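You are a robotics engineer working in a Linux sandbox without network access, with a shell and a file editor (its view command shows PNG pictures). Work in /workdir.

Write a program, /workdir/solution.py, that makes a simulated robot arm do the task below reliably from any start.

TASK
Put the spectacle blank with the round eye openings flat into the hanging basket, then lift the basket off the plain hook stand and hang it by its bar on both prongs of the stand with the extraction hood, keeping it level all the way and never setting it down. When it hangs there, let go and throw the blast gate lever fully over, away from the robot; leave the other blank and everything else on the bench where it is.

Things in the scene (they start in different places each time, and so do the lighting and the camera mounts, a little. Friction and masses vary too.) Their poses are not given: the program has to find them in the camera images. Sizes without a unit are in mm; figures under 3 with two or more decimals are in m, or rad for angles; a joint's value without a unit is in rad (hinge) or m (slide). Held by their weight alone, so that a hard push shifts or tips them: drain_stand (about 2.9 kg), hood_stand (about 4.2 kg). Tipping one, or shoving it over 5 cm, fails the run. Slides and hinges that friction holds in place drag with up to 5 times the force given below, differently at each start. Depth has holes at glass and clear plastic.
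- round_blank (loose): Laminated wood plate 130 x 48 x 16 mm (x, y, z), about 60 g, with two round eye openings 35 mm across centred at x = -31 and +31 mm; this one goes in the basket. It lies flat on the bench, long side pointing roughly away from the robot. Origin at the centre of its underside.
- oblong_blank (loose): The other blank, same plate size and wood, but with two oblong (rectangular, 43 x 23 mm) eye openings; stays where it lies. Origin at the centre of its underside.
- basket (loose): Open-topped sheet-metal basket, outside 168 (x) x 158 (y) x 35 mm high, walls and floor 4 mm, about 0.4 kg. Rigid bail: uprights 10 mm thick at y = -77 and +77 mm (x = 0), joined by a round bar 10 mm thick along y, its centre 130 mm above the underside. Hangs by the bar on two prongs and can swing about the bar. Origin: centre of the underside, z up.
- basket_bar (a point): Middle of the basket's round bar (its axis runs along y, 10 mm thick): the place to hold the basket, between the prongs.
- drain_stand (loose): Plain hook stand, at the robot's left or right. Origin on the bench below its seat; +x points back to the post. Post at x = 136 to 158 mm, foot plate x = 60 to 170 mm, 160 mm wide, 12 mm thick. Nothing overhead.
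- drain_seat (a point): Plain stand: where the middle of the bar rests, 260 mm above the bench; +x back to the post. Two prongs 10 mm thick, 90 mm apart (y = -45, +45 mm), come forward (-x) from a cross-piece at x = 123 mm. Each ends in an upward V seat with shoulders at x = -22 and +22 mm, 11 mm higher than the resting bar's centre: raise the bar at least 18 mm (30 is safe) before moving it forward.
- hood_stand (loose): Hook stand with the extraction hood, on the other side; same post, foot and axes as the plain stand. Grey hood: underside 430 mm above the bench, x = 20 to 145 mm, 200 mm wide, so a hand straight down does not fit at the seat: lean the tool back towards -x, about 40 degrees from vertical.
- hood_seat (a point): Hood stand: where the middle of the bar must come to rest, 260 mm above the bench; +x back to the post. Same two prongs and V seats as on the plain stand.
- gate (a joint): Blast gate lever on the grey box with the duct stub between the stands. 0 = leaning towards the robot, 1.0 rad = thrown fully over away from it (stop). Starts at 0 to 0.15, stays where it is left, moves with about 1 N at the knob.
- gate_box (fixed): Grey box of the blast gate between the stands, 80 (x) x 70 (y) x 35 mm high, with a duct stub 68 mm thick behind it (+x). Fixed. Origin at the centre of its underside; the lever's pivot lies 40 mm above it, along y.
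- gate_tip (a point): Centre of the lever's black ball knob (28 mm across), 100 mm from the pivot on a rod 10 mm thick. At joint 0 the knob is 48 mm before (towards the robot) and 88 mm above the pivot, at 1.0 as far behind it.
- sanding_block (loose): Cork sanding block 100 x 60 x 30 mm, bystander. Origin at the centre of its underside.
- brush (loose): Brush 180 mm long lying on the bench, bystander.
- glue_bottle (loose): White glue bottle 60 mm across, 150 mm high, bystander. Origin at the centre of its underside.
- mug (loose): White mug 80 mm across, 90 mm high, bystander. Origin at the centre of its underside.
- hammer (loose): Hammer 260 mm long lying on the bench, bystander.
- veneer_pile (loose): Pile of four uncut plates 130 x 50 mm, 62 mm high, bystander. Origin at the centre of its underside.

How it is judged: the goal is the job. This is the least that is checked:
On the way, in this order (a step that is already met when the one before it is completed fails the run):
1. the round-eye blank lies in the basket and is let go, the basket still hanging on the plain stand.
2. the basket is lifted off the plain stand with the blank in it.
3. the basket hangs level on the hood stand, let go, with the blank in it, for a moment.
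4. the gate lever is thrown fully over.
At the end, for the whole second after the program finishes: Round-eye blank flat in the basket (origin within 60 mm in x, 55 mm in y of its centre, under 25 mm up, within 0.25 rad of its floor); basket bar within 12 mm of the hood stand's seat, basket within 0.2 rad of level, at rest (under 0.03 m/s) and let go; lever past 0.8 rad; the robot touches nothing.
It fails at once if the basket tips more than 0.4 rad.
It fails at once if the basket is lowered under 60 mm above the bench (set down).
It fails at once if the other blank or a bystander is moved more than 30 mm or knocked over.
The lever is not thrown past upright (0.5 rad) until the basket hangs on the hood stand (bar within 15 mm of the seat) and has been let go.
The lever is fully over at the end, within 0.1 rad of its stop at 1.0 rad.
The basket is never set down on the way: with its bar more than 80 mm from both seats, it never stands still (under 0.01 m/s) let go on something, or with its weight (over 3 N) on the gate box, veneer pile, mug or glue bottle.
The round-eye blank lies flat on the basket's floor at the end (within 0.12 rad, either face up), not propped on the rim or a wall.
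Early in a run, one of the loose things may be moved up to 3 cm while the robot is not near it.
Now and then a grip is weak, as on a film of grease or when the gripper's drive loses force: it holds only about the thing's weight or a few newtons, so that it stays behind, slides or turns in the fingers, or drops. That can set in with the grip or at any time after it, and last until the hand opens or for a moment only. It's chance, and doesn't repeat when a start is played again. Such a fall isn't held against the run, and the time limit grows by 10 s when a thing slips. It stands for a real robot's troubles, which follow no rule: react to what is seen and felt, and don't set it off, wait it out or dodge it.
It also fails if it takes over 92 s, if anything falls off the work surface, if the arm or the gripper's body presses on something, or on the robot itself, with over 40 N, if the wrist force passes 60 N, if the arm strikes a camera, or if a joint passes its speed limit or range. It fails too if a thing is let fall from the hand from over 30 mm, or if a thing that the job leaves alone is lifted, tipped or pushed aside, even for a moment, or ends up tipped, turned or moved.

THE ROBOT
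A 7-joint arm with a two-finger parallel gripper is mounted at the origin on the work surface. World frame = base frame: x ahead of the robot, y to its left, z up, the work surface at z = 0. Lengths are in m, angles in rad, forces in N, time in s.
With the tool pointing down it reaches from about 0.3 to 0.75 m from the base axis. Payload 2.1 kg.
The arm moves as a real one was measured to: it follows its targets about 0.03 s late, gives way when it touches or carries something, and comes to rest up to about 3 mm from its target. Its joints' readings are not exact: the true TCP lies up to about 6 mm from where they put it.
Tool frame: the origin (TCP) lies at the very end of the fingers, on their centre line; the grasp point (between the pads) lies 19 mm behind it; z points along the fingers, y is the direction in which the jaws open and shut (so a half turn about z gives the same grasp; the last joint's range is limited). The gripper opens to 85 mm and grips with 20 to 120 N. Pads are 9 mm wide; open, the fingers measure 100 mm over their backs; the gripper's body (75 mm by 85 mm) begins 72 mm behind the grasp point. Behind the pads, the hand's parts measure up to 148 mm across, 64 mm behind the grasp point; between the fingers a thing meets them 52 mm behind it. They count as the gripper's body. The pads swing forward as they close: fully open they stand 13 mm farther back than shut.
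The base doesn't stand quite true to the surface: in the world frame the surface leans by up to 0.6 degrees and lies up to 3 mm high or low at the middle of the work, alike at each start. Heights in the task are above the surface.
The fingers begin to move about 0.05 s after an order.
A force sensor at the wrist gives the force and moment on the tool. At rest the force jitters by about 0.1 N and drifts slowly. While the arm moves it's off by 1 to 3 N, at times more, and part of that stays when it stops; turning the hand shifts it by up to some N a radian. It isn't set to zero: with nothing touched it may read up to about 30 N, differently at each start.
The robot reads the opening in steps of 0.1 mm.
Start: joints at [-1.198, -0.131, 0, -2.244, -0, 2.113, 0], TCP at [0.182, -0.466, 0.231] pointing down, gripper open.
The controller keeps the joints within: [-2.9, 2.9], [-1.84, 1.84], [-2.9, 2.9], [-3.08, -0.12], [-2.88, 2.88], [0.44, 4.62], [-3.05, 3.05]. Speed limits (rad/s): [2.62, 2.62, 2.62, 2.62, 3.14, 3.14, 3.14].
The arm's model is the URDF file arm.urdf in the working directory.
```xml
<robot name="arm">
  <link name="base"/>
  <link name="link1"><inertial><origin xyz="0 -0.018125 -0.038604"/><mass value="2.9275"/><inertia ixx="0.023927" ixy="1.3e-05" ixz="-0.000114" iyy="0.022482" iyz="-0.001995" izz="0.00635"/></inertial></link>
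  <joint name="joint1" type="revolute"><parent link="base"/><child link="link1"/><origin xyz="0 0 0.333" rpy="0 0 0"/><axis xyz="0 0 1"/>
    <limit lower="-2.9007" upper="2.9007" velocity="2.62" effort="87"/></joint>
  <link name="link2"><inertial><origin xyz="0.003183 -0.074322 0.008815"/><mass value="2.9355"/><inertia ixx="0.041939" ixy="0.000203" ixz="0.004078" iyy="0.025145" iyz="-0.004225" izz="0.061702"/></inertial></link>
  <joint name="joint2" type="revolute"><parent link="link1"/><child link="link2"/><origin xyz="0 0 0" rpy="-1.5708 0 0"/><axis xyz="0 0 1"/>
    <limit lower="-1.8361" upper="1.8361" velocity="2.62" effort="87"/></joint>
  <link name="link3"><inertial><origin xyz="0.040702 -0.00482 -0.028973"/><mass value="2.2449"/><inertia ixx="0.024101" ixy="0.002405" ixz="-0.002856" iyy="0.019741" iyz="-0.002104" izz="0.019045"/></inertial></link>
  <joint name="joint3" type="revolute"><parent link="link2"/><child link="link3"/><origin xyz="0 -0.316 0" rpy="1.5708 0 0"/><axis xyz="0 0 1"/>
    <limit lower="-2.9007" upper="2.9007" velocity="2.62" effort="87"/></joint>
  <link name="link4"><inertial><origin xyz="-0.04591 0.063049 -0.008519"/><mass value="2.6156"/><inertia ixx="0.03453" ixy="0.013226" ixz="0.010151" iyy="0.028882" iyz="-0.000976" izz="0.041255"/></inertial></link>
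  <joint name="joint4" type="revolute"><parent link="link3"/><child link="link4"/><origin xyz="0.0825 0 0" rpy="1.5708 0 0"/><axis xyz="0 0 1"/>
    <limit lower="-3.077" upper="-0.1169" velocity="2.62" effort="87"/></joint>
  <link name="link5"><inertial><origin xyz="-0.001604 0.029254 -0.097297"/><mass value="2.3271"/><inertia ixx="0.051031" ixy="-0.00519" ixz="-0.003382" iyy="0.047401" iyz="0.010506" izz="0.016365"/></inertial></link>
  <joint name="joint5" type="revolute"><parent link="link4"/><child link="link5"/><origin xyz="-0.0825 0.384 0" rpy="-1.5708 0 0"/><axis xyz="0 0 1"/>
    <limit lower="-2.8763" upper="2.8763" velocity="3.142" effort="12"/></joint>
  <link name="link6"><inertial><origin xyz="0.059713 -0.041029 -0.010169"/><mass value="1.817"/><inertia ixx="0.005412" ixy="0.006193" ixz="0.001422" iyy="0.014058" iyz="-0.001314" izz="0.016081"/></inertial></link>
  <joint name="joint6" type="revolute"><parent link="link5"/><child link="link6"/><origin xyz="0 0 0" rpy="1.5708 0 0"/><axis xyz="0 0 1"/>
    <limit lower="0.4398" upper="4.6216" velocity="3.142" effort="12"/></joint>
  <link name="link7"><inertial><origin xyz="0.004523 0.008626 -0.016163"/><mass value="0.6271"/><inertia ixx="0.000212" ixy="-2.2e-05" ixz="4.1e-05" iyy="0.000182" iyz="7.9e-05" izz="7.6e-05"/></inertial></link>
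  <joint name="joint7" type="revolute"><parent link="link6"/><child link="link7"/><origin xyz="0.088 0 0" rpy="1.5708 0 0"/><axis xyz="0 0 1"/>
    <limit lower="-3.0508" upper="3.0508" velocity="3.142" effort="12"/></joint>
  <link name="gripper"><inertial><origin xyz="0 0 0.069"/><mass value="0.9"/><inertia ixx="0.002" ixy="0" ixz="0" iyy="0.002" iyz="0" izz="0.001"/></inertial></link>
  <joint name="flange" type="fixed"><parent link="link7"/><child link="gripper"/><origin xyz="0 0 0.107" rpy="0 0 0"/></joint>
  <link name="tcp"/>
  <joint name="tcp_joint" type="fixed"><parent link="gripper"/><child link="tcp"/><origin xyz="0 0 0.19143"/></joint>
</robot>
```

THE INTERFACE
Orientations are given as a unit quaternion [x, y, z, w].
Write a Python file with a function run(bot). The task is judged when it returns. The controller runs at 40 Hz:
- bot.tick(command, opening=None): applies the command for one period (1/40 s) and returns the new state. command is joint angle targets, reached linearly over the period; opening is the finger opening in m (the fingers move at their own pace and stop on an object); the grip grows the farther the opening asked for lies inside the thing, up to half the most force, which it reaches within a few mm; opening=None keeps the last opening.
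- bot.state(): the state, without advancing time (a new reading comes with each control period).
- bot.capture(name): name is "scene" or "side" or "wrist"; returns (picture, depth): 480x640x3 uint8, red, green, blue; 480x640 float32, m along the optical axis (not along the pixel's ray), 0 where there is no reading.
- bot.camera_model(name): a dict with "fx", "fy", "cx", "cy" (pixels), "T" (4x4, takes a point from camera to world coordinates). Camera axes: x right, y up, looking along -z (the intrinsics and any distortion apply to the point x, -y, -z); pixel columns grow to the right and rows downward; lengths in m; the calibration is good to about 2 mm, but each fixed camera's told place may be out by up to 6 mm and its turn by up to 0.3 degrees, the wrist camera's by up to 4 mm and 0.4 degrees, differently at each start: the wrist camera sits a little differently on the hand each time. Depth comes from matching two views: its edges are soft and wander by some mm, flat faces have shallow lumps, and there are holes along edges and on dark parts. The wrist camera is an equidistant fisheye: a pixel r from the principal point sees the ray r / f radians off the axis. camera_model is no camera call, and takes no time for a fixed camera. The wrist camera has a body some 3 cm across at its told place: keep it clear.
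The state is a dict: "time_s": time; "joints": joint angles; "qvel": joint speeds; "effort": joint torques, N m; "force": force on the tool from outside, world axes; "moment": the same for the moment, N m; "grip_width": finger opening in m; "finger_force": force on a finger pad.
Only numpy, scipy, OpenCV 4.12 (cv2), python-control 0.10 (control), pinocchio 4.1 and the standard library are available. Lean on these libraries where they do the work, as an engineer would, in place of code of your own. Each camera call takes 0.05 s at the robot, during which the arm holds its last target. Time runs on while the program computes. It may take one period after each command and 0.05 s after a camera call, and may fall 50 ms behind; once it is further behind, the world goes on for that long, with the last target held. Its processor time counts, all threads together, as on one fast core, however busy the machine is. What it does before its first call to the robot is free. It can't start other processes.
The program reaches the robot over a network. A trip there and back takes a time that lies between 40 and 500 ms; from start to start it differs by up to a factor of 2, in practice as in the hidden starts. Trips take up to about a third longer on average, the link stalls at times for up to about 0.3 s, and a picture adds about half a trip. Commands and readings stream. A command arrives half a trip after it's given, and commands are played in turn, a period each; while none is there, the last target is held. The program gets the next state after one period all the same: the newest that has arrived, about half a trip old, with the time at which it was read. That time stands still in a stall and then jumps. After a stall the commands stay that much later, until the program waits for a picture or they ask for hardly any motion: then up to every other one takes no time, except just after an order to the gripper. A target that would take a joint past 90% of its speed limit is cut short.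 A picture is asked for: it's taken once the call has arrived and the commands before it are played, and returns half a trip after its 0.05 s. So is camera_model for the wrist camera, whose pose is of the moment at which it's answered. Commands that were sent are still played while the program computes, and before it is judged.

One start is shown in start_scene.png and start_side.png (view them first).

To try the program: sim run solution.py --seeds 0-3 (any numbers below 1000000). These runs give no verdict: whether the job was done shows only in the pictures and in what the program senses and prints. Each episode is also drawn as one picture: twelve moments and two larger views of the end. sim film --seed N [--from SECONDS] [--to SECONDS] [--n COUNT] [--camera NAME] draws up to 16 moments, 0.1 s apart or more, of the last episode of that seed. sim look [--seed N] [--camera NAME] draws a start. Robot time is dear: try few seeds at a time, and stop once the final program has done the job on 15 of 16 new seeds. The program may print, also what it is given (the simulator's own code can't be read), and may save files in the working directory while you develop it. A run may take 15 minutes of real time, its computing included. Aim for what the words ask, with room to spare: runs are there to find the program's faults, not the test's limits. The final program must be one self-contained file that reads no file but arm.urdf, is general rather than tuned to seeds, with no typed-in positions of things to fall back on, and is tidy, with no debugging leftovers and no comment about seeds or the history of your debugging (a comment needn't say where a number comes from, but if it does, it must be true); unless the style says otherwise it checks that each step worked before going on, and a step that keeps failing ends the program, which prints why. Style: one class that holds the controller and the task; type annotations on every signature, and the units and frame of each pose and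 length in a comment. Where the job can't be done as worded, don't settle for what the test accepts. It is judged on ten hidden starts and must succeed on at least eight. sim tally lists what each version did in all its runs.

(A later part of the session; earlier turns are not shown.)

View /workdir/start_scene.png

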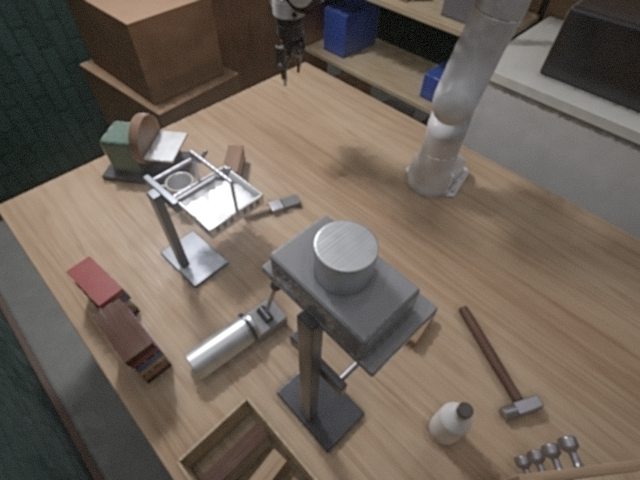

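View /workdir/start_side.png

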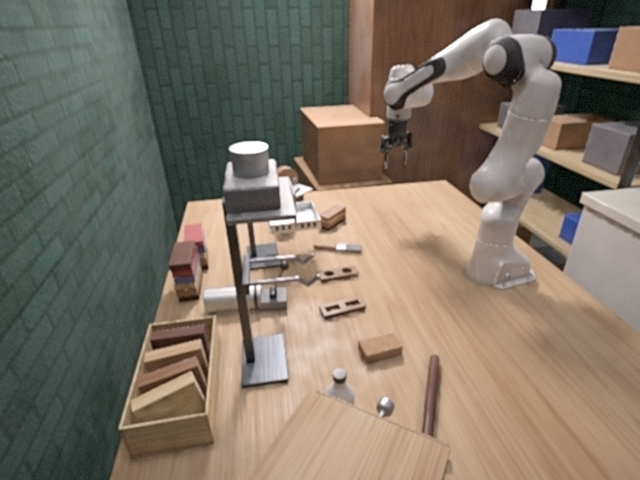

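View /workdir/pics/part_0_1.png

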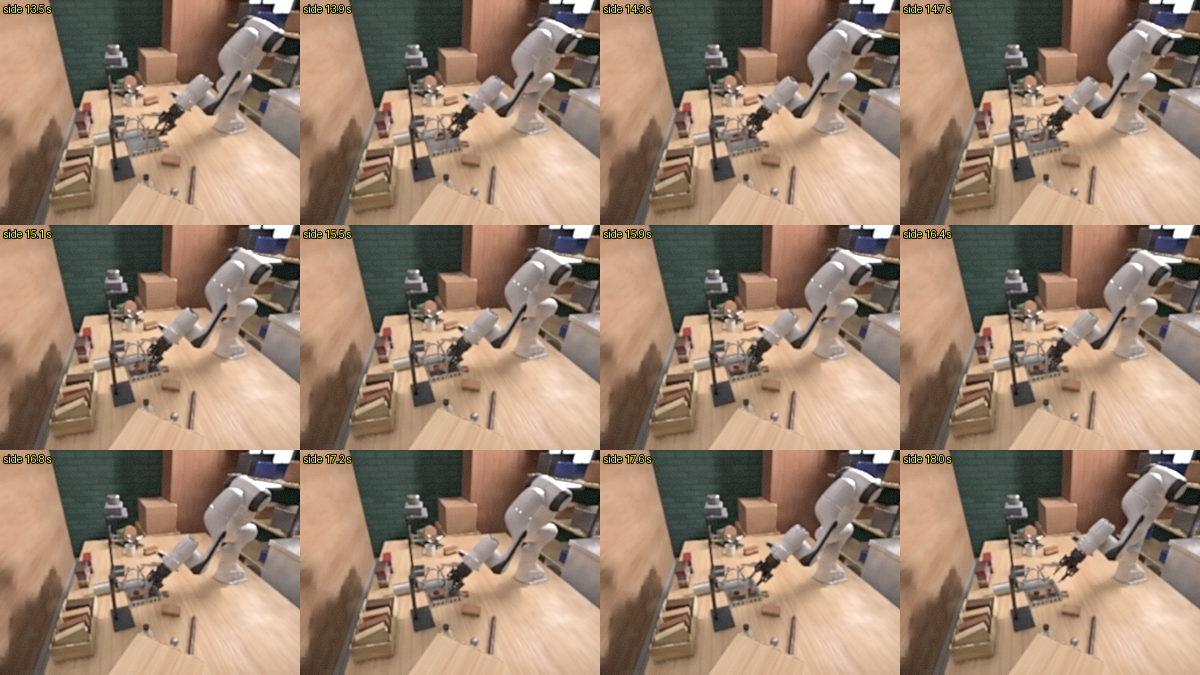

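```bash
cd /workdir; cp solution.py v1_nominal.py; cat > solution.py <<'E'
"""Load the round-eye blank into the basket, hang the basket under the hood, throw the blast gate.

Units: m, rad, N and s throughout. A pose is a 4x4 matrix that takes points from a thing's own
frame to the world (robot base) frame, unless its comment names another frame. Each thing's own
frame is the one of the task description. A hold is the pose of the tool in the frame of the thing
it carries. A shape is an N x 6 array of surface points (m) and outward normals in the thing's
frame. A cloud is an N x 3 array of points (m, world frame).
"""
from __future__ import annotations

from itertools import product
from typing import Any, Iterator, Sequence

import cv2
import numpy as np
import pinocchio as pin
from scipy import ndimage
from scipy.spatial import cKDTree
from scipy.spatial.transform import Rotation

Array = np.ndarray

PERIOD = 0.025  # s, control period
TRIES = 5  # attempts at a step before giving up
JOINT_SPEED = 1.8  # rad/s, most that is asked of any joint
JOINT_MARGIN = 0.08  # rad, kept from the ends of each joint's range
POSE_WEIGHT = np.array([60.0, 60.0, 60.0, 1.0, 1.0, 1.0])  # per m and per rad of tool pose error
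ELBOW_UP = np.array([0, 0, 0.004, 0, 0.001, 0, 0])  # posture: cost per rad^2 of each joint
WRIST_STRAIGHT = np.array([0, 0, 0.0007, 0, 0.006, 0, 0])  # posture for reaching into the basket
KNOCK = 22.0  # N, wrist force that stops any move
FIRM_GRIP = 35.0  # N, least pad force of a sound grip

BLANK_SIZE = (0.130, 0.048, 0.016)  # m, along the blank's x, y, z
FLOOR = 0.004  # m, top of the basket's floor, basket frame z
RIM = 0.035  # m, top of the basket's walls, basket frame z
BAR = 0.130  # m, axis of the bar, basket frame z
BAR_THICKNESS = 0.010  # m
SEAT = 0.260  # m, axis of the resting bar, stand frame z
HANGING = SEAT - BAR  # m, underside of the hanging basket, stand frame z
PIVOT = 0.040  # m, the lever's pivot, gate box frame z
LEVER = 0.100  # m, from the pivot to the knob's centre
KNOB_RADIUS = 0.014  # m

BLANK_LEAN = 0.77  # rad from vertical: passes between the basket's front rim and the prongs
BAR_LEAN = 0.65  # rad from vertical: fits under the hood
LOW_BAR_LEAN = 0.50  # rad from vertical: reaches a fallen basket and still fits under the hood
GATE_LEAN = 0.55  # rad from vertical: keeps the wrist in front of the hood
BLANK_GRIP = (0.003, 0.0, 0.005)  # m, TCP in the blank's frame: pads over its centre of mass
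BLANK_OPENING = 0.066  # m, fingers just before and after they hold the blank
BAR_OPENING = 0.045  # m, fingers just before and after they hold the bar
BAR_DEPTH = 0.023  # m, from the TCP back to the held bar, along the tool's z
CLOSED_TIP = (-0.0045, 0.0, -0.0035)  # m, tool frame: shut fingertips as wrist depth shows them
STAND_OFF = 0.125  # m, carried bar in front of a seat, along the stand's -x
LIFT = 0.032  # m, bar above a seat while it passes the shoulders, stand frame z

UPRIGHT = (0, 1, 2, 5)  # freedoms of a fit, in the thing's frame: x, y, z and the turn about z
BETWEEN_PADS = (0, 2, 4)  # x, z and the turn about y
FREE = (0, 1, 2, 3, 4, 5)


class BasketJob:
    """Arm controller, perception and task sequence."""

    def __init__(self, bot: Any) -> None:
        self.model = pin.buildModelFromUrdf("arm.urdf")
        self.data = self.model.createData()
        self.tcp_id = self.model.getFrameId("tcp")
        self.shapes = self.build_shapes()
        self.bot = bot
        self.state = bot.state()
        self.tare = np.array(self.state["force"])  # N, world axes, with nothing touched
        self.q = np.array(self.state["joints"], float)  # rad, last joint targets
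        self.posture = ELBOW_UP  # how the arm's spare freedom is spent
        self.opening = 0.085  # m, last finger opening asked for
        self.held_width = 0.0  # m, finger opening on what is being carried, 0 for nothing
        self.rays: dict[str, Array] = {}  # per camera: pixel rays at 1 m depth, camera frame
        self.mount = np.eye(4)  # pose of the wrist camera in the tool frame
        self.eye = np.zeros(3)  # m, world frame: where the last picture was taken from
        self.drain = np.eye(4)  # pose of the plain stand
        self.hood = np.eye(4)  # pose of the hood stand
        self.gate = np.eye(4)  # pose of the gate box
        self.basket = np.eye(4)  # pose of the basket when last known
        self.hub = np.eye(4)  # pose on the bench in front of the gap between the stands
        self.free_spot: Array | None = None  # pose at which the round-eye blank first lay

    # ------------------------------------------------------------------ geometry

    @staticmethod
    def pose(x: float = 0.0, y: float = 0.0, z: float = 0.0, yaw: float = 0.0,
             pitch: float = 0.0) -> Array:
        """Pose at x, y, z (m), turned about z and then about its own y (rad), in any frame."""
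        out = np.eye(4)
        out[:3, :3] = Rotation.from_euler("ZY", [yaw, pitch]).as_matrix()
        out[:3, 3] = x, y, z
        return out

    @classmethod
    def hand(cls, x: float, y: float, z: float, lean: float, spin: float = 0.0) -> Array:
        """Tool pose in a thing's frame: TCP at x, y, z (m), leaning back towards -x (rad).

        With no spin (rad, about the fingers) the jaws open along y and the camera is underneath.
        """
        return cls.pose(x, y, z, pitch=-lean) @ np.diag([1.0, -1.0, -1.0, 1.0]) @ cls.pose(yaw=spin)

    @classmethod
    def radial_hand(cls, place: Array, lean: float) -> Array:
        """Tool pose with the TCP at the origin of the pose place, leaning (rad) to the base."""
        x, y, z = place[:3, 3]
        return cls.pose(x, y, z, np.arctan2(y, x)) @ cls.hand(0.0, 0.0, 0.0, lean)

    @classmethod
    def plumb(cls, basket: Array) -> Array:
        """Pose of a level basket whose bar is where the bar of a basket at that pose is."""
        return cls.pose(*(basket @ [0, 0, BAR, 1])[:3], cls.yaw(basket)) @ cls.pose(z=-BAR)

    @staticmethod
    def yaw(pose: Array) -> float:
        """Heading (rad, world frame) of a pose's x axis, taken from its y axis."""
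        return float(np.arctan2(-pose[0, 1], pose[1, 1]))

    @staticmethod
    def tilt(pose: Array) -> float:
        """Angle (rad) between a pose's z axis and that of the frame it is given in."""
        return float(np.arccos(np.clip(pose[2, 2], -1.0, 1.0)))

    @staticmethod
    def local(pose: Array, points: Array) -> Array:
        """Points (m, world frame) expressed in the frame of a pose."""
        return (points - pose[:3, 3]) @ pose[:3, :3]

    @staticmethod
    def thin(points: Array, spacing: float = 0.003) -> Array:
        """One of the points (m, any frame) for each cube of side spacing (m)."""
        return points[np.unique(np.floor(points / spacing) @ [1e6, 1e3, 1], return_index=True)[1]]

    @classmethod
    def in_hand(cls, tool: Array, opening: float, cloud: Array, margin: float) -> Array:
        """Which points of a cloud lie within margin (m) of the hand at that pose and opening (m)."""
        x, y, z = cls.local(tool, cloud).T  # m, tool frame
        fingers = ((z < margin) & (abs(x) < 0.008 + margin)
                   & (abs(abs(y) - opening / 2 - 0.005) < 0.005 + margin))
        links = (z < -0.050) & (abs(x) < 0.022 + margin) & (abs(y) < 0.075 + margin)
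        body = (z < -0.110) & (abs(x + 0.025) < 0.070 + margin) & (abs(y) < 0.050 + margin)
        return (fingers | links | body) & (z > -0.35)

    @staticmethod
    def knob_centre(angle: float) -> Array:
        """Centre of the knob (m, gate box frame) at a lever angle (rad)."""
        return np.array([LEVER * np.sin(angle - 0.5), 0.0, PIVOT + LEVER * np.cos(angle - 0.5)])

    @staticmethod
    def box(low: Sequence[float], high: Sequence[float]) -> Array:
        """Shape of a box between two corners (m, the thing's frame)."""
        ticks = [np.linspace(a, b, int((b - a) / 0.002) + 2) for a, b in zip(low, high)]
        faces = []
        for axis in range(3):
            for sign, level in ((-1.0, low[axis]), (1.0, high[axis])):
                grid = np.meshgrid(*(ticks[:axis] + [[level]] + ticks[axis + 1:]))
                points = np.stack(grid, -1).reshape(-1, 3)
                faces.append(np.hstack([points, np.tile(sign * np.eye(3)[axis], (len(points), 1))]))
        return np.vstack(faces)

    @staticmethod
    def rod(start: Sequence[float], end: Sequence[float], radius: float) -> Array:
        """Shape of a cylinder's mantle of that radius (m) between two points (m, thing's frame)."""
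        axis = np.subtract(end, start)
        across = np.linalg.svd(axis[None])[2][1:]
        turn, along = np.meshgrid(np.arange(0, 2 * np.pi, 0.0015 / radius),
                                  np.linspace(0, 1, int(np.linalg.norm(axis) / 0.002) + 2))
        normals = np.c_[np.cos(turn.ravel()), np.sin(turn.ravel())] @ across
        return np.hstack([np.add(start, np.outer(along, axis)) + radius * normals, normals])

    @classmethod
    def build_shapes(cls) -> dict[str, Array]:
        """Shapes of the things to be found; all figures in m, in each thing's own frame."""
        stand = [cls.box((0.136, -0.014, 0.012), (0.158, 0.014, 0.278)),  # post
                 cls.box((0.123, -0.057, 0.254), (0.136, 0.057, 0.278))]  # cross-piece
        for y in (-0.045, 0.045):
            bends = [(0.123, y, 0.266), (0.022, y, 0.266), (0.0, y, 0.2465), (-0.022, y, 0.266)]
            stand += [cls.rod(a, b, 0.005) for a, b in zip(bends, bends[1:])]
        tall_post = [cls.box((0.136, -0.014, 0.278), (0.158, 0.014, 0.430))]
        hood = [cls.box((0.020, -0.100, 0.430), (0.145, 0.100, 0.440)),
                cls.box((0.045, -0.080, 0.440), (0.135, 0.080, 0.490))]
        basket = [cls.box((-0.084, -0.079, 0.0), (0.084, 0.079, FLOOR)),
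                  cls.rod((0, -0.077, BAR), (0, 0.077, BAR), 0.005)]
        for s in (-1, 1):
            basket += [cls.box((s * 0.082 - 0.002, -0.079, 0.0), (s * 0.082 + 0.002, 0.079, RIM)),
                       cls.box((-0.084, s * 0.077 - 0.002, 0.0), (0.084, s * 0.077 + 0.002, RIM)),
                       cls.rod((0, s * 0.077, RIM), (0, s * 0.077, BAR), 0.005)]
        hanging = [np.vstack(basket) + [0, 0, HANGING, 0, 0, 0]]
        box = [cls.box((-0.040, -0.035, 0.0), (0.040, 0.035, 0.035))]
        duct = [cls.rod((0.040, 0, 0.035), (0.185, 0, 0.035), 0.034)]
        ball = Rotation.random(1500, 0).apply([0, 0, 1.0])
        knob = np.hstack([KNOB_RADIUS * ball, ball])
        centre = cls.knob_centre(0.075)  # mid-way through the lever's starting range
        lever = [cls.rod((0, 0, PIVOT), centre, 0.005), knob + np.r_[centre, 0, 0, 0]]
        length, width, height = BLANK_SIZE
        blank = [cls.box((-length / 2, -width / 2, 0.0), (length / 2, width / 2, height))]
        parts = {"stand with basket": stand + hanging, "hood stand": stand + tall_post,
                 "stand with hood": stand + tall_post + hood, "basket": basket, "blank": blank,
                 "gate with duct": box + duct, "gate": box + lever, "gate box": box, "knob": [knob]}
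        return {name: np.vstack(part) for name, part in parts.items()}

    # ------------------------------------------------------------------ perception

    def picture(self, camera: str) -> Array:
        """Take a picture and return its cloud."""
        depth = self.bot.capture(camera)[1]
        self.state = self.bot.state()
        tool = self.tool_pose(self.state["joints"])
        wrist = camera == "wrist"
        if camera not in self.rays:
            told = self.bot.camera_model(camera)
            rows, columns = np.indices(depth.shape)
            x, y = (columns - told["cx"]) / told["fx"], (rows - told["cy"]) / told["fy"]
            off_axis = np.maximum(np.hypot(x, y), 1e-9)  # rad for the fisheye
            stretch = np.tan(off_axis) / off_axis if wrist else 1.0
            self.rays[camera] = np.dstack([x * stretch, -y * stretch, -np.ones_like(x)]).astype("f")
            if wrist:
                self.mount = np.linalg.inv(self.tool_pose(self.bot.state()["joints"])) @ told["T"]
        view = tool @ self.mount if wrist else np.array(self.bot.camera_model(camera)["T"])
        self.eye = view[:3, 3]
        kernel = np.ones((3, 3), np.uint8)
        nearest = cv2.erode(np.where(depth > 0, depth, np.float32(9.0)), kernel)
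        smooth = cv2.dilate(depth, kernel) - nearest < 0.035 * depth + 0.001  # no smear at edges
        return cv2.transform(self.rays[camera] * depth[..., None], view[:3])[smooth & (depth > 0)]

    def look(self) -> Array:
        """Cloud from the wrist camera, without the gripper itself."""
        cloud = self.picture("wrist")
        tool = self.tool_pose(self.state["joints"])
        return cloud[~self.in_hand(tool, self.state["grip_width"], cloud, 0.006)]

    def calibrate_wrist_camera(self) -> None:
        """Shift the camera's told place so that the shut fingertips appear where they are."""
        cloud = self.picture("wrist")
        tips = self.local(self.tool_pose(self.state["joints"]), cloud)  # m, tool frame
        tips = tips[(abs(tips - [-0.004, 0.0, -0.008]) < [0.012, 0.014, 0.016]).all(1)]
        if len(tips) < 50:
            self.report("fingertips not seen: keeping the wrist camera's told place")
            return
        end = np.percentile(tips[:, 2], 97)
        tips = tips[tips[:, 2] > end - 0.012]
        seen = np.median(tips[:, 0]), np.percentile(tips[:, 1], [10, 90]).mean(), end
        self.mount[:3, 3] += np.clip(np.subtract(CLOSED_TIP, seen), -0.005, 0.005)

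    def search(self, name: str, cloud: Array, guess: Array, reach: Sequence[float],
               turn: float) -> Array:
        """Upright pose at which most of a shape meets the cloud.

        Tries all places within reach (m, world x, y, z) and headings within turn (rad) of guess.
        """
        cell = 0.006  # m
        shape = self.shapes[name]
        shape = shape[(shape[:, 2] > 0.022) & (shape[:, 5] > -0.5), :3]
        probes = shape[np.random.default_rng(0).choice(len(shape), 250)]
        steps = np.ceil(np.divide(reach, cell)).astype(int)
        radius = int(np.hypot(shape[:, 0], shape[:, 1]).max() / cell) + 2
        margin = np.array([radius, radius, 0])
        size = 2 * (steps + margin) + [1, 1, int(shape[:, 2].max() / cell) + 3]
        raised = cloud[cloud[:, 2] > 0.02]
        cells = np.rint((raised - guess[:3, 3]) / cell).astype(int) + steps + margin
        filled = np.zeros(size, "f")
        filled[tuple(cells[((cells >= 0) & (cells < size)).all(1)].T)] = 1.0
        filled = np.minimum(ndimage.uniform_filter(filled, 3), 0.25) + 0.1 * filled
        nx, ny, nz = 2 * steps + 1
        best, best_score = guess, -1.0
        for yaw in self.yaw(guess) + np.linspace(-turn, turn, 2 * int(turn / 0.06) + 1):
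            turned = probes @ self.pose(yaw=yaw)[:3, :3].T
            score = np.zeros((nx, ny, nz), "f")
            for i, j, k in (np.rint(turned / cell).astype(int) + margin).tolist():
                score += filled[i:i + nx, j:j + ny, k:k + nz]
            if score.max() > best_score:
                shift = (np.unravel_index(score.argmax(), score.shape) - steps) * cell
                best, best_score = self.pose(*(guess[:3, 3] + shift), yaw), score.max()
        return best

    def fit(self, name: str, cloud: Array, pose: Array, freedoms: Sequence[int],
            reach: float = 0.015) -> tuple[Array, float]:
        """Refine a pose, out by up to reach (m), on the last picture's cloud (point-to-plane ICP).

        Also returns roughly the area (m^2) of the shape that the cloud confirms.
        """
        shape = self.shapes[name]
        shape = shape[((self.local(pose, self.eye) - shape[:, :3]) * shape[:, 3:]).sum(1) > 0]
        tree = cKDTree(shape[:, :3], balanced_tree=False)
        points = self.local(pose, cloud)
        cloud = self.thin(cloud[((points > tree.mins - reach) & (points < tree.maxes + reach)).all(1)])
        free = list(freedoms)
        damping = np.diag(np.array([0.5, 0.5, 0.5, 0.002, 0.002, 0.002])[free])
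        for limit in np.r_[np.geomspace(reach, 0.005, 8), [0.005] * 4]:  # m, farthest pairing
            points = self.local(pose, cloud)
            distance, nearest = tree.query(points, distance_upper_bound=limit)
            paired = np.isfinite(distance)
            if paired.sum() < 30:
                return pose, 0.0
            points, surface, distance = points[paired], shape[nearest[paired]], distance[paired, None]
            gap = points - surface[:, :3]
            # Past the edge of a face the pull is towards that edge rather than along the normal.
            normal = np.where(distance > 0.0025, gap / np.maximum(distance, 1e-9), surface[:, 3:])
            error = (gap * normal).sum(1)
            weight = 1 / (1 + (2.5 * error / limit) ** 2)
            jacobian = np.hstack([normal, np.cross(points, normal)])[:, free]
            weighted = jacobian.T * weight
            twist = np.zeros(6)
            twist[free] = np.linalg.solve(weighted @ jacobian + damping, weighted @ error)
            pose = pose @ pin.exp6(twist).homogeneous
        return pose, float((distance < 0.003).sum() * 0.003 ** 2)

    def locate(self, name: str, guess: Array, freedoms: Sequence[int],
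               least_area: float) -> tuple[Array, Array]:
        """Look for a thing within 6 cm of the pose guess; returns its pose and the cloud.

        At least least_area (m^2) of it must show.
        """
        for _ in range(3):
            cloud = self.look()
            rough = self.search(name, cloud, guess, (0.06, 0.06, 0.012), 0.2)
            pose, area = self.fit(name, cloud, rough, freedoms)
            print("DBG locate", name, pose[:3, 3].round(4), round(self.yaw(pose), 3), round(self.tilt(pose), 3), round(area * 1e4))
            if area > least_area:
                return pose, cloud
        raise RuntimeError(f"the {name} is not where it was last seen")

    def bench(self, cloud: Array) -> Array:
        """Pose on the bench's surface at the hub, z along the surface's normal."""
        points = self.local(self.hub, cloud[::7])
        points = points[np.hypot(points[:, 0], points[:, 1]) < 0.35]
        basis = np.c_[points[:, :2], np.ones(len(points))]
        plane = np.zeros(3)
        for band in (0.014, 0.006, 0.003):  # m
            near = abs(basis @ plane - points[:, 2]) < band
            plane = np.linalg.lstsq(basis[near], points[near, 2], rcond=None)[0]
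        return self.hub @ pin.exp6(np.array([0, 0, plane[2], plane[1], -plane[0], 0])).homogeneous

    def flat_patches(self, cloud: Array) -> Iterator[Array]:
        """Poses on the distinct upward planes of a cloud, z along the normal, x roughly ahead."""
        points = self.thin(cloud)
        tree = cKDTree(points)
        used = np.zeros(len(points), bool)
        for seed in tree.query(self.thin(points, 0.02))[1]:
            near = tree.query_ball_point(points[seed], 0.018)
            if used[seed] or len(near) < 50 or np.linalg.eigvalsh(np.cov(points[near].T))[0] > 2e-6:
                continue
            around = np.array(tree.query_ball_point(points[seed], 0.1))
            for _ in range(3):
                centre = points[near].mean(0)
                normal = np.linalg.eigh(np.cov(points[near].T))[1][:, 0]
                near = around[abs((points[around] - centre) @ normal) < 0.0025]
            used[near] = True
            if abs(normal[2]) > 0.7:
                patch = self.pose(*centre)
                turn = Rotation.align_vectors([normal * np.sign(normal[2])], [[0, 0, 1]])[0]
                patch[:3, :3] = turn.as_matrix()
                yield patch

    def round_blank_on(self, cloud: Array, ground: Array) -> Array | None:
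        """Pose of the round-eye blank if it lies on the x-y plane of the pose ground.

        Of its two ends, +x is the one nearer to ground's +x.
        """
        cell, span = 0.001, 0.4  # m: cell size and half width of the top view, ground frame
        points = self.local(ground, cloud)
        top = points[(abs(points - [0, 0, BLANK_SIZE[2]]) < [span - cell, span - cell, 0.005]).all(1)]
        pixels = ((top[:, :2] + span) / cell).astype(int)
        view = np.zeros((round(2 * span / cell),) * 2, np.uint8)
        view[pixels[:, 1], pixels[:, 0]] = 1
        for operation in (cv2.MORPH_CLOSE, cv2.MORPH_OPEN):
            view = cv2.morphologyEx(view, operation, np.ones((3, 3), np.uint8))
        for outline in cv2.findContours(view, cv2.RETR_EXTERNAL, cv2.CHAIN_APPROX_SIMPLE)[0]:
            centre, size, angle = cv2.minAreaRect(outline)
            if (abs(np.sort(size)[::-1] * cell - BLANK_SIZE[:2]) > [0.014, 0.009]).any():
                continue
            yaw = (np.radians(angle + 90 * (size[0] < size[1])) + np.pi / 2) % np.pi - np.pi / 2
            blank = self.pose(*((np.array(centre) + 0.5) * cell - span), 0.0, yaw)  # ground frame
            x, y, z = abs(self.local(blank, top)).T  # m, blank frame, folded into one quarter
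            round_eye = np.hypot(x - 0.031, y) < 0.0175
            oblong_eye = (abs(x - 0.031) < 0.0215) & (y < 0.0115)
            print("DBG", np.round(size), (oblong_eye & ~round_eye).sum(), (round_eye & ~oblong_eye).sum())
            if (oblong_eye & ~round_eye).sum() > 1.5 * (round_eye & ~oblong_eye).sum():
                blank[2, 3] = np.median(z[(x < 0.06) & (y < 0.02)]) - BLANK_SIZE[2]
                return ground @ blank
        return None

    def round_blank(self, cloud: Array) -> Array | None:
        """Pose of the round-eye blank, flat on the bench or propped on something; None if unseen."""
        bench = self.bench(cloud)
        blank = self.round_blank_on(cloud, bench)
        if blank is not None:
            return blank
        x, y, z = self.local(bench, cloud).T  # m, hub frame
        cloud = cloud[(abs(x) < 0.25) & (abs(y) < 0.42) & (z > 0.008) & (z < 0.23)]
        to_basket = cKDTree(self.shapes["basket"][:, :3], balanced_tree=False).query(
            self.local(self.basket, cloud), distance_upper_bound=0.004)[0]
        cloud = cloud[np.isinf(to_basket)]
        for patch in self.flat_patches(cloud) if len(cloud) > 100 else ():
            blank = self.round_blank_on(cloud, patch @ self.pose(z=-BLANK_SIZE[2]))
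            if blank is not None:
                return blank
        return None

    def blank_is_loaded(self, cloud: Array) -> bool:
        """Whether the cloud shows a blank flat on the basket's floor."""
        points = self.local(self.basket, cloud)
        points = self.thin(points[(abs(points[:, :2]) < [0.074, 0.066]).all(1)])
        above = points[:, 2] - FLOOR - BLANK_SIZE[2]  # m, over the top of a flat blank
        flat, propped = (abs(above) < 0.004).sum(), ((above > 0.007) & (above < 0.06)).sum()
        print("DBG in basket", flat, propped)
        return bool(flat > 200 and propped < 0.2 * flat)

    def seen_hold(self, name: str, cloud: Array, hold: Array, freedoms: Sequence[int]) -> Array | None:
        """The hold on the carried thing as the cloud shows it, None if it is far from hold.

        It is taken from the tool's target, so it includes the arm's sag under the load.
        """
        tool = self.tool_pose(self.q)
        pose, area = self.fit(name, cloud, tool @ np.linalg.inv(hold), freedoms, 0.025)
        d = np.linalg.inv(pose) @ tool @ np.linalg.inv(hold); print("DBG hold", name, d[:3, 3].round(4), pin.log3(d[:3, :3]).round(3), round(area * 1e4))
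        return np.linalg.inv(pose) @ tool if area > 0.0025 else None

    def lever_angle(self, cloud: Array) -> tuple[float, Array]:
        """Angle of the lever (rad) and centre of its knob (m, gate box frame)."""
        points = self.local(self.gate, cloud)
        points = points[(abs(points - [0, 0, 0.135]) < [0.075, 0.025, 0.03]).all(1)]
        centres = np.array([self.knob_centre(angle) for angle in np.linspace(0, 1, 41)])
        on_ball = abs(np.linalg.norm(points[:, None] - centres, axis=2) - KNOB_RADIUS) < 0.003
        guess = self.gate @ self.pose(*centres[on_ball.sum(0).argmax()])
        knob, area = self.fit("knob", cloud, guess, (0, 1, 2), 0.01)
        if area < 2e-4:
            raise RuntimeError("the lever's knob is not in view")
        centre = self.local(self.gate, knob[:3, 3])
        print("DBG knob", centre.round(4), round(area * 1e4, 1))
        return float(0.5 + np.arctan2(centre[0], centre[2] - PIVOT)), centre

    # ------------------------------------------------------------------ arm and gripper

    def tool_pose(self, joints: Array) -> Array:
        """Pose of the tool at the given joint angles (rad)."""
        pin.framesForwardKinematics(self.model, self.data, np.asarray(joints, float))
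        return self.data.oMf[self.tcp_id].homogeneous.copy()

    def joint_step(self, target: Array, joints: Array, posture: Array) -> Array:
        """Gauss-Newton step (rad) from the given joint angles towards the tool pose target.

        The position counts most. The turn gives way a little to keep joints 3 and 5 from winding
        up, since a leaning hand brings both the shoulder and the wrist close to a singularity.
        """
        tool = self.tool_pose(joints)
        error = POSE_WEIGHT * np.r_[target[:3, 3] - tool[:3, 3],
                                    pin.log3(target[:3, :3] @ tool[:3, :3].T)]
        jacobian = POSE_WEIGHT[:, None] * pin.computeFrameJacobian(
            self.model, self.data, joints, self.tcp_id, pin.LOCAL_WORLD_ALIGNED)
        excess = joints - np.clip(joints, self.model.lowerPositionLimit + JOINT_MARGIN,
                                  self.model.upperPositionLimit - JOINT_MARGIN)
        barrier = 10.0 * (excess != 0)
        return np.linalg.solve(jacobian.T @ jacobian + np.diag(posture + barrier + 0.002),
                               jacobian.T @ error - posture * joints - barrier * excess)

    @staticmethod
    def extend(path: list[Array], joints: Array) -> None:
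        """Add joint angles (rad) to a path, over as many periods as the joint speed needs."""
        periods = int(abs(joints - path[-1]).max() / (JOINT_SPEED * PERIOD)) + 1
        path.extend(np.linspace(path[-1], joints, periods + 1)[1:])

    def plan(self, poses: Sequence[Array], speed: float, posture: Array) -> Array | None:
        """Joint targets (rad), one per period, through tool poses at up to speed (m/s).

        The posture is taken up on the way to the first pose. None if a pose is out of reach.
        """
        path, start, former = [self.q], self.tool_pose(self.q), self.posture
        for end in poses:
            shift, turn = end[:3, 3] - start[:3, 3], pin.log3(start[:3, :3].T @ end[:3, :3])
            length = max(np.linalg.norm(shift), 0.22 * np.linalg.norm(turn))  # m, 1 rad as 0.22 m
            count = int(length / speed / PERIOD) + 1
            for share in np.arange(1, count + 1) / count:
                between = start.copy()
                between[:3, 3] += share * shift
                between[:3, :3] = start[:3, :3] @ pin.exp3(share * turn)
                joints = path[-1]
                for _ in range(60):
                    step = self.joint_step(between, joints, former + share ** 2 * (posture - former))
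                    joints = joints + step / max(1.0, abs(step).max() / 0.04)
                    if abs(step).max() < 0.002:
                        break
                    if abs(joints - path[-1]).max() > 0.12:
                        self.extend(path, joints)
                self.extend(path, joints)
            miss = np.linalg.inv(end) @ self.tool_pose(path[-1])
            if np.linalg.norm(miss[:3, 3]) > 0.002 or np.linalg.norm(pin.log3(miss[:3, :3])) > 0.15:
                return None
            start, former = end, posture
        if (np.array(path) < self.model.lowerPositionLimit + 0.02).any() or (
                np.array(path) > self.model.upperPositionLimit - 0.02).any():
            return None
        swinging_load = 0 < self.held_width < 2 * BAR_THICKNESS
        ramp = int(np.clip(90 * speed, 5, 20) * (1.6 if swinging_load else 1.0))  # periods
        window = np.hanning(ramp + 2)[1:-1]
        padded = np.pad(path, ((ramp // 2, ramp // 2 + 1), (0, 0)), "edge")
        return ndimage.convolve1d(padded, window / window.sum(), axis=0, mode="nearest")

    def tick(self, joints: Array) -> None:
        """Send joint targets (rad) and the finger opening for one period."""
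        self.q = joints
        self.state = self.bot.tick(joints, self.opening)

    def hold_still(self, seconds: float = 0.1) -> Array:
        """Keep the last target; returns the mean wrist force (N, world axes, less the tare)."""
        readings = []
        for _ in range(round(seconds / PERIOD)):
            self.tick(self.q)
            readings.append(self.state["force"])
        return np.mean(readings, axis=0) - self.tare

    def arrived(self) -> bool:
        """Whether the arm has come to rest at its last target."""
        return bool(abs(self.state["qvel"]).max() < 0.012
                    and abs(self.state["joints"] - self.q).max() < 0.025)

    def lost_grip(self) -> bool:
        """Whether the fingers have closed past what they were carrying."""
        return bool(self.state["grip_width"] < self.held_width - 0.004)

    def move(self, poses: Sequence[Array], speed: float = 0.3, touch: float | None = None,
             posture: Array | None = None) -> bool:
        """Move the tool through poses at up to speed (m/s); True if it got to the last one.

        Stops on a knock, when the wrist force has changed by touch (N) or when the load is lost.
        """
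        posture = self.posture if posture is None else posture
        path = self.plan(poses, speed, posture)
        if path is None:
            self.report("a pose is out of reach")
            return False
        self.posture = posture
        rest, limit = (np.zeros(3), KNOCK) if touch is None else (self.hold_still(), touch)
        for index in range(len(path) + 40):
            self.tick(path[min(index, len(path) - 1)])
            if self.lost_grip() or np.linalg.norm(self.state["force"] - self.tare - rest) > limit:
                print("DBG stop", round(self.state["time_s"], 2), (self.state["force"] - self.tare - rest).round(1), (self.tool_pose(self.state["joints"]) - poses[-1])[:3, 3].round(4))
                self.halt()
                return False
            if index > len(path) + 3 and self.arrived():
                break
        return True

    def halt(self) -> None:
        """Bring the targets, which run ahead of the arm, back to where it was last read."""
        periods = 8 + int(abs(self.state["joints"] - self.q).max() / 0.02)
        for joints in np.linspace(self.q, self.state["joints"], periods + 1)[1:]:
            self.tick(joints)
        for index in range(40):
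            self.tick(self.q)
            if index > 3 and self.arrived():
                return

    def travel(self, poses: Sequence[Array], speed: float = 0.3,
               posture: Array | None = None) -> None:
        """Move the empty hand through poses at up to speed (m/s); the way must be free."""
        if not self.move(poses, speed, posture=posture):
            raise RuntimeError("the hand's way is blocked or out of reach")

    def backed_off(self, distance: float) -> Array:
        """Present tool pose, drawn back along the fingers by distance (m)."""
        return self.tool_pose(self.q) @ self.pose(z=-distance)

    def set_fingers(self, opening: float) -> None:
        """Ask for an opening (m) and wait until the fingers have got there or have stopped."""
        self.opening, self.held_width = opening, 0.0
        first = width = self.state["grip_width"]
        start = changed = self.state["time_s"]
        while self.state["time_s"] < start + 1.5:
            self.tick(self.q)
            if abs(self.state["grip_width"] - width) > 0.0003:
                width, changed = self.state["grip_width"], self.state["time_s"]
            stopped = abs(width - first) > 0.002 and self.state["time_s"] > changed + 0.15
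            if stopped or abs(width - opening) < 0.002:
                return

    def grip(self, thickness: float) -> bool:
        """Close the fingers; True if they firmly hold something of that thickness (m)."""
        self.set_fingers(0.0)
        width, force = self.state["grip_width"], self.state["finger_force"]
        self.report(f"grip of {1000 * width:.1f} mm and {force:.0f} N")
        if abs(width - thickness) > 0.006 or force < FIRM_GRIP:
            return False
        self.held_width = width
        return True

    def report(self, text: str) -> None:
        """Print a line of progress with the robot's time."""
        print(f"{self.state['time_s']:5.1f} s  {text}")

    # ------------------------------------------------------------------ places for the hand

    def lane(self, y: float, z: float, lean: float) -> Array:
        """Tool pose in the free lane in front of the stands: y, z in m, hub frame; lean in rad."""
        return self.radial_hand(self.hub @ self.pose(-0.015 - 0.2 * abs(y), y, z), lean)

    def basket_front(self) -> Array:
        """Tool pose from which the blank is taken into the basket."""
        return self.plumb(self.basket) @ self.hand(-0.165, 0.0, 0.14, BLANK_LEAN)

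    def go_to_lane(self, y: float = 0.0) -> None:
        """Take the empty hand to a view of the bench around y (m, hub frame)."""
        here = self.local(self.hub, self.tool_pose(self.q)[:3, 3])
        self.travel([self.lane(here[1], 0.22, 0.3), self.lane(y, 0.20, 0.2)], posture=ELBOW_UP)

    # ------------------------------------------------------------------ the blank

    def find_blank(self) -> tuple[Array, Array]:
        """Look for the round-eye blank from here, then along the lane; its pose and the cloud."""
        here = self.local(self.hub, self.tool_pose(self.q)[:3, 3])[1]
        side = np.copysign(0.2, self.local(self.hub, self.basket[:3, 3])[1])  # m, hub frame y
        for y in (None, here, side, 0.0, -side):
            if y is not None:
                self.go_to_lane(y)
            cloud = self.look()
            blank = self.round_blank(cloud)
            if blank is not None:
                return blank, cloud
        raise RuntimeError("the round-eye blank is nowhere to be seen")

    def blank_holds(self, blank: Array, cloud: Array) -> Iterator[tuple[Array, float]]:
        """Tool poses, with their leans (rad), that grip a blank at that pose and touch nothing else.

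        The one that can go straight into the basket comes first.
        """
        own = abs(self.local(blank, cloud) - [0, 0, BLANK_SIZE[2] / 2]) < np.add(BLANK_SIZE, 0.012) / 2
        raised = self.local(self.bench(cloud), cloud)[:, 2] > 0.006
        others = self.thin(cloud[raised & ~own.all(1)])
        for lean, x, end in product((BLANK_LEAN, 0.15, 0.5), (0.0, -0.03, 0.03), (0.0, np.pi)):
            grip = blank @ self.pose(yaw=end) @ self.pose(x) @ self.hand(*BLANK_GRIP, lean)
            off_radial = abs(np.angle(np.exp(1j * (self.yaw(blank) + end)) / complex(*blank[:2, 3])))
            if off_radial > (0.65 if lean == BLANK_LEAN else 1.9):
                continue
            touched = sum(self.in_hand(self.pose(z=up) @ grip, BLANK_OPENING, others, 0.002).sum()
                          for up in (0.0, 0.02, 0.04))
            print("DBG cand", lean, x, round(end), round(off_radial, 2), touched)
            if touched < 8:
                yield grip, lean

    def pick_blank(self) -> Array | None:
        """Find the round-eye blank, grip it and bring it to the lane; the hold, None on failure."""
        blank, cloud = self.find_blank()
        self.opening = 0.075
        in_basket = blank[2, 3] > HANGING / 2 + 0.02
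        if in_basket:
            entry = self.basket_front()
            self.travel([entry], posture=WRIST_STRAIGHT)
        else:
            entry = self.lane(self.local(self.hub, blank[:3, 3])[1], blank[2, 3] + 0.075, 0.4)
            self.travel([entry], posture=ELBOW_UP)
            closer = self.look()
            again = self.round_blank(closer)
            if again is not None:
                blank, cloud = again, np.vstack([cloud, closer])
            if self.free_spot is None:
                self.free_spot = blank
        print("DBG blank", blank[:3, 3].round(4), round(self.yaw(blank), 3), round(self.tilt(blank), 3))
        for grip, lean in self.blank_holds(blank, cloud):
            if in_basket:
                way = [self.pose(z=0.04) @ grip @ self.pose(z=-0.05), self.pose(z=0.03) @ grip]
            else:
                way = [self.radial_hand(self.pose(z=0.04) @ grip, lean), self.pose(z=0.022) @ grip]
            if self.plan(way + [grip], 0.3, self.posture) is not None:
                break
        else:
            raise RuntimeError("the blank lies where the hand cannot grip it without touching more")
        self.opening = BLANK_OPENING
        self.travel(way, 0.2)
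        if not self.move([grip], 0.04, 4.0):
            self.move([self.pose(z=0.003) @ self.tool_pose(self.q)], 0.04)
        hold = np.linalg.inv(blank) @ self.tool_pose(self.q)
        if not self.grip(BLANK_SIZE[1]):
            self.set_fingers(BLANK_OPENING)
            self.travel(way[::-1] + [entry], 0.2)
            return None
        if in_basket:
            drawn = self.pose(z=0.045) @ grip
            drawn[:3, 3] -= 0.11 * self.plumb(self.basket)[:3, 0]
            out = [self.pose(z=0.045) @ grip, drawn, entry]
        else:
            y = self.local(self.hub, blank[:3, 3])[1]
            y = y if abs(y) > 0.17 else 0.0  # m, hub frame: rise well clear of the basket's side
            out = way[::-1] + [self.lane(y, blank[2, 3] + 0.08, 0.5) @ self.pose(-0.1 * abs(y)),
                               self.lane(y, 0.21, 0.4) @ self.pose(-0.1 * abs(y))]
        return hold if self.move(out, 0.25) else None

    def fits_basket(self, hold: Array | None) -> bool:
        """Whether the hand has room in the basket with this hold on the blank."""
        if hold is None:
            return False
        for end in (0.0, np.pi):
            off = self.pose(yaw=end) @ hold @ np.linalg.inv(self.hand(*BLANK_GRIP, BLANK_LEAN))
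            if np.linalg.norm(pin.log3(off[:3, :3])) < 0.15 and abs(off[0, 3]) < 0.012:
                return True
        return False

    def put_blank_down(self, hold: Array) -> None:
        """Lay the held blank where it first lay, as flat as the hold allows, for a fresh grip."""
        self.report("putting the blank down for a better grip")
        spot = self.free_spot
        easy = self.radial_hand(spot, 0.35)
        flat = [easy @ np.linalg.inv(self.hand(0, 0, 0, 0.35)) @ self.pose(yaw=end) @ hold
                for end in (0.0, np.pi)]
        turn = min((pin.log3(easy[:3, :3].T @ pose[:3, :3]) for pose in flat), key=np.linalg.norm)
        tool = easy.copy()
        tool[:3, :3] = easy[:3, :3] @ pin.exp3(turn / max(1.0, np.linalg.norm(turn) / 0.5))
        points = self.local(hold @ np.linalg.inv(tool), self.shapes["blank"][:, :3])  # m, world
        tool[:3, 3] += spot[:3, 3] - [*points[:, :2].mean(0), min(points[:, 2].min(), tool[2, 3] - 0.004)]
        above = self.pose(z=0.03) @ tool
        if self.move([self.lane(0.0, 0.21, 0.35), self.lane(0.0, above[2, 3] + 0.04, 0.35), above],
                     0.25, posture=ELBOW_UP):
            self.move([self.pose(z=-0.004) @ tool], 0.03, 3.0)
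        self.set_fingers(0.075)
        self.travel([self.backed_off(0.04), self.lane(0.0, 0.14, 0.3), self.lane(0.0, 0.20, 0.2)])

    def place_blank(self, hold: Array) -> Array | None:
        """Lay the held blank in the hanging basket.

        Returns the hold if it is still in the hand because it does not fit, otherwise None.
        """
        front = self.basket_front()
        if not self.move([front], 0.25, posture=WRIST_STRAIGHT):
            return hold
        self.basket, cloud = self.locate("basket", self.basket, FREE, 0.008)
        basket = self.plumb(self.basket) if self.tilt(self.basket) > 0.06 else self.basket
        over = self.pose(z=RIM + 0.011)  # the blank as it passes the front wall, basket frame
        hold = self.hand(*BLANK_GRIP, BLANK_LEAN)
        seen = self.seen_hold("blank", cloud, hold, BETWEEN_PADS)
        if not self.fits_basket(seen):
            return hold if seen is None else seen
        outside = basket @ self.pose(-0.11, 0.0, 0.005) @ over @ seen
        if (self.move([outside, basket @ self.pose(-0.07) @ over @ seen], 0.2)
                and self.move([basket @ over @ seen], 0.1, 4.0)):
            hold, seen = seen, self.seen_hold("blank", self.look(), seen, BETWEEN_PADS)
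            if self.fits_basket(seen) and self.move([basket @ self.pose(z=FLOOR + 0.007) @ seen],
                                                    0.06, 3.5):
                self.move([basket @ self.pose(z=FLOOR - 0.002) @ seen], 0.015, 2.0)
                self.set_fingers(BLANK_OPENING)
                self.travel([self.backed_off(0.14)], 0.2)
                return None
            self.move([basket @ over @ hold], 0.06)
        if self.lost_grip():
            self.report("the blank slipped out at the basket")
            self.set_fingers(BLANK_OPENING)
            self.travel([self.backed_off(0.06), front], 0.2)
            return None
        self.move([outside, front], 0.15)
        return hold if seen is None else seen

    def load_basket(self) -> None:
        """Get the round-eye blank flat into the basket; ends with the hand facing the bar."""
        for _ in range(TRIES):
            hold = self.pick_blank()
            if self.fits_basket(hold):
                hold = self.place_blank(hold)
                if hold is None:
                    if self.blank_is_loaded(self.inspect_basket()):
                        self.report("the blank lies in the basket")
                        return
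                    self.report("the blank does not lie flat in the basket")
            if self.lost_grip():
                self.report("the blank slipped out")
                self.set_fingers(0.075)
            elif hold is not None:
                self.put_blank_down(hold)
            elif self.held_width:
                raise RuntimeError("the way of the carried blank is blocked")
        raise RuntimeError("the blank could not be laid in the basket")

    # ------------------------------------------------------------------ the basket

    def inspect_basket(self) -> Array:
        """Face the basket's bar, note the basket's pose and return the cloud."""
        self.opening = BAR_OPENING
        view = self.plumb(self.basket) @ self.hand(-0.085, 0.0, BAR + 0.07, BAR_LEAN, np.pi / 2)
        self.travel([view], posture=ELBOW_UP)
        self.basket, cloud = self.locate("basket", self.basket, FREE, 0.015)
        return cloud

    def find_lost_basket(self) -> None:
        """Let go, draw back and find the basket below or beside where it left the hand."""
        lost = self.tool_pose(self.q)
        guess = self.pose(*lost[:2, 3], HANGING / 2 + 0.01, self.yaw(lost @ self.pose(yaw=-np.pi / 2)
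                                                                      @ np.diag([1.0, -1, -1, 1])))
        self.set_fingers(BAR_OPENING)
        view = self.pose(z=max(0.0, SEAT - lost[2, 3])) @ self.backed_off(0.08)
        self.travel([self.backed_off(0.05), view], 0.2)
        for _ in range(TRIES):
            cloud = self.look()
            rough = self.search("basket", cloud, guess, (0.1, 0.1, HANGING / 2 + 0.012), 0.6)
            fits = [self.fit("basket", cloud, rough @ self.pose(z=RIM) @ pin.exp6(np.r_[0, 0, 0, tip, 0]).homogeneous
                             @ self.pose(z=-RIM), FREE, 0.03)
                    for tip in ((0, 0), (0.25, 0), (-0.25, 0), (0, 0.25), (0, -0.25))]
            print("DBG lost", rough[:3, 3].round(3), [(p[:3, 3].round(3), round(self.tilt(p), 2), round(a * 1e4)) for p, a in fits])
            basket, area = fits[int(np.argmax([area for _, area in fits]))]
            if area > 0.015:
                self.basket = basket
                return
        raise RuntimeError("the dropped basket is nowhere to be seen")

    def lift_basket(self) -> Array | None:
        """Grip the bar and raise the basket off its support; the hold, None on failure."""
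        fallen = self.basket[2, 3] < HANGING - 0.03
        basket = self.basket if fallen else self.plumb(self.basket)
        if self.tilt(self.basket) > 0.7:
            raise RuntimeError("the basket has tipped over")
        grip = (basket @ self.hand(0.0, 0.0, BAR + 0.001, LOW_BAR_LEAN if fallen else BAR_LEAN,
                                   np.pi / 2) @ self.pose(z=BAR_DEPTH))
        self.travel([grip @ self.pose(z=-0.055)], 0.2)
        if not self.move([grip], 0.1, 5.0):
            return None
        empty = self.hold_still()
        grip = self.tool_pose(self.q)
        if not (self.grip(BAR_THICKNESS)
                and self.move([self.pose(z=0.07 if fallen else LIFT) @ grip], 0.1)):
            return None
        weight = empty[2] - self.hold_still()[2]
        self.report(f"lifted {weight:.1f} N")
        return np.linalg.inv(basket) @ grip

    def carry_basket(self, hold: Array) -> bool:
        """Carry the lifted basket to the hood stand and lower its bar into the seats."""
        front = self.pose(-STAND_OFF, 0.0, HANGING + LIFT + 0.008)  # basket in a stand's frame
        start, end = self.drain @ front, self.hood @ front
        basket = self.tool_pose(self.q) @ np.linalg.inv(hold)
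        along = (end - start)[:3, 3]
        share = np.clip((basket - start)[:3, 3] @ along / (along @ along), 0.0, 1.0)
        out = self.pose(*(start[:3, 3] + share * along),
                        self.yaw(start) + share * (self.yaw(end) - self.yaw(start)))
        way = [out, end]
        if basket[2, 3] < HANGING:  # come out from under the prongs before rising
            way.insert(0, self.pose(z=basket[2, 3] - out[2, 3]) @ out)
        if not self.move([pose @ hold for pose in way], 0.18):
            return False
        self.hood, cloud = self.locate("hood stand", self.hood, UPRIGHT, 0.006)
        hold = self.seen_hold("basket", cloud, hold, FREE)
        if hold is None:
            return False
        seated = self.hood @ self.pose(z=HANGING)
        if not (self.move([seated @ self.pose(x, 0.0, LIFT) @ hold for x in (-0.07, 0.0)], 0.12, 8.0)):
            return False
        if self.move([seated @ self.pose(z=0.008) @ hold], 0.06, 4.0):
            self.move([seated @ self.pose(z=-0.01) @ hold], 0.02, 3.5)
        self.basket = seated
        return not self.lost_grip()

    def basket_is_seated(self, cloud: Array) -> bool:
        """Whether the basket hangs level with its bar in the hood stand's seats."""
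        hood, area = self.fit("hood stand", cloud, self.hood, UPRIGHT)
        off = self.local(hood, (self.basket @ [0, 0, BAR, 1])[:3]) - [0, 0, SEAT]  # m, stand frame
        self.report(f"bar {1000 * np.linalg.norm(off):.0f} mm from the seat, "
                    f"basket {self.tilt(self.basket):.2f} rad from level")
        return bool(area > 0.004 and np.linalg.norm(off) < 0.008 and self.tilt(self.basket) < 0.15)

    def rehang_basket(self) -> bool:
        """Take the basket to the hood stand and let go; True if the blank still lies in it."""
        self.drain = self.plumb(self.basket) @ self.pose(z=-HANGING)
        for _ in range(TRIES):
            hold = self.lift_basket()
            if hold is not None and self.carry_basket(hold):
                self.set_fingers(BAR_OPENING)
                self.travel([self.backed_off(0.06)], 0.15)
                cloud = self.inspect_basket()
                if self.basket_is_seated(cloud):
                    return self.blank_is_loaded(cloud)
            elif self.held_width and not self.lost_grip():
                raise RuntimeError("the way of the carried basket is blocked")
            else:
                self.report("no hold on the basket")
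                self.find_lost_basket()
        raise RuntimeError("the basket could not be hung on the hood stand")

    # ------------------------------------------------------------------ the job

    def survey(self) -> None:
        """Find the stands and the gate roughly, go to the lane and calibrate the wrist camera."""
        cloud = np.vstack([self.picture("scene"), self.picture("side")])
        middle, reach = self.pose(0.6), (0.2, 0.4, 0.0)  # m, world frame: the arm's working area
        self.hood = self.search("stand with hood", cloud, middle, reach, 0.42)
        self.drain = self.search("stand with basket", cloud, middle, reach, 0.42)
        self.gate = self.search("gate with duct", cloud, middle, reach, 0.42)
        if np.linalg.norm(self.hood[:3, 3] - self.drain[:3, 3]) < 0.3:
            raise RuntimeError("the cameras do not show two separate stands")
        print("DBG", [(p[:3, 3].round(3), round(self.yaw(p), 2)) for p in (self.drain, self.hood, self.gate)])
        self.basket = self.drain @ self.pose(z=HANGING)
        x, y = (self.hood[:2, 3] + self.drain[:2, 3]) / 2
        self.hub = self.pose(x, y, yaw=np.arctan2(y, x)) @ self.pose(-STAND_OFF)
        self.opening = 0.0
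        self.travel([self.hub @ self.hand(-0.12, 0.0, 0.25, 0.0), self.lane(0.0, 0.20, 0.25)], 0.4)
        self.calibrate_wrist_camera()

    def throw_lever(self) -> None:
        """Push the knob over with the fingers as a fork, until it is seen at its stop."""
        self.opening = 0.016
        self.travel([self.hub @ self.hand(0.0, 0.0, 0.27, 0.5, np.pi / 4),
                     self.radial_hand(self.gate @ self.pose(-0.07, 0.0, 0.19), GATE_LEAN)])
        gate, cloud = self.locate("gate", self.gate, UPRIGHT, 0.004)
        self.gate = self.fit("gate box", cloud, gate, UPRIGHT, 0.008)[0]
        fork = self.pose(-0.016, 0.0, 0.012)  # pose of the tool in a like-turned frame at the knob
        angle, centre = self.lever_angle(cloud)
        for _ in range(TRIES):
            offset = centre - self.knob_centre(angle)  # m, gate box frame
            knobs = [self.gate @ self.pose(*(self.knob_centre(a) + offset))
                     for a in np.r_[np.linspace(angle, max(angle, 0.85), 8), 1.0]]
            arc = [self.radial_hand(knob, GATE_LEAN) @ fork for knob in knobs]
            behind = arc[0] @ self.pose(-0.02)
            self.travel([behind @ self.pose(z=-0.03), behind], 0.2)
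            if self.move(arc[:-1], 0.07):
                self.move([arc[-1], arc[-1] @ self.pose(0.005)], 0.025, 10.0)
            clear = self.tool_pose(self.q) @ self.pose(-0.025)
            self.travel([clear, clear @ self.pose(z=-0.03),
                         self.radial_hand(self.gate @ self.pose(-0.01, 0.0, 0.20), GATE_LEAN)], 0.15)
            angle, centre = self.lever_angle(self.look())
            self.report(f"lever at {angle:.2f} rad")
            if angle > 0.94:
                return
        raise RuntimeError("the lever does not go fully over")

    def perform(self) -> None:
        """Do the job, or print why it had to be given up."""
        try:
            self.survey()
            self.load_basket()
            if not self.rehang_basket():
                self.report("the blank no longer lies flat in the basket")
                self.load_basket()
            self.throw_lever()
            self.report("done")
        except RuntimeError as error:
            self.report(f"giving up: {error}")


def run(bot: Any) -> None:
    """Entry point."""
    BasketJob(bot).perform()
E
cat solution.py wrap.txt > dev.py; sim run dev.py --seeds 3-6
```

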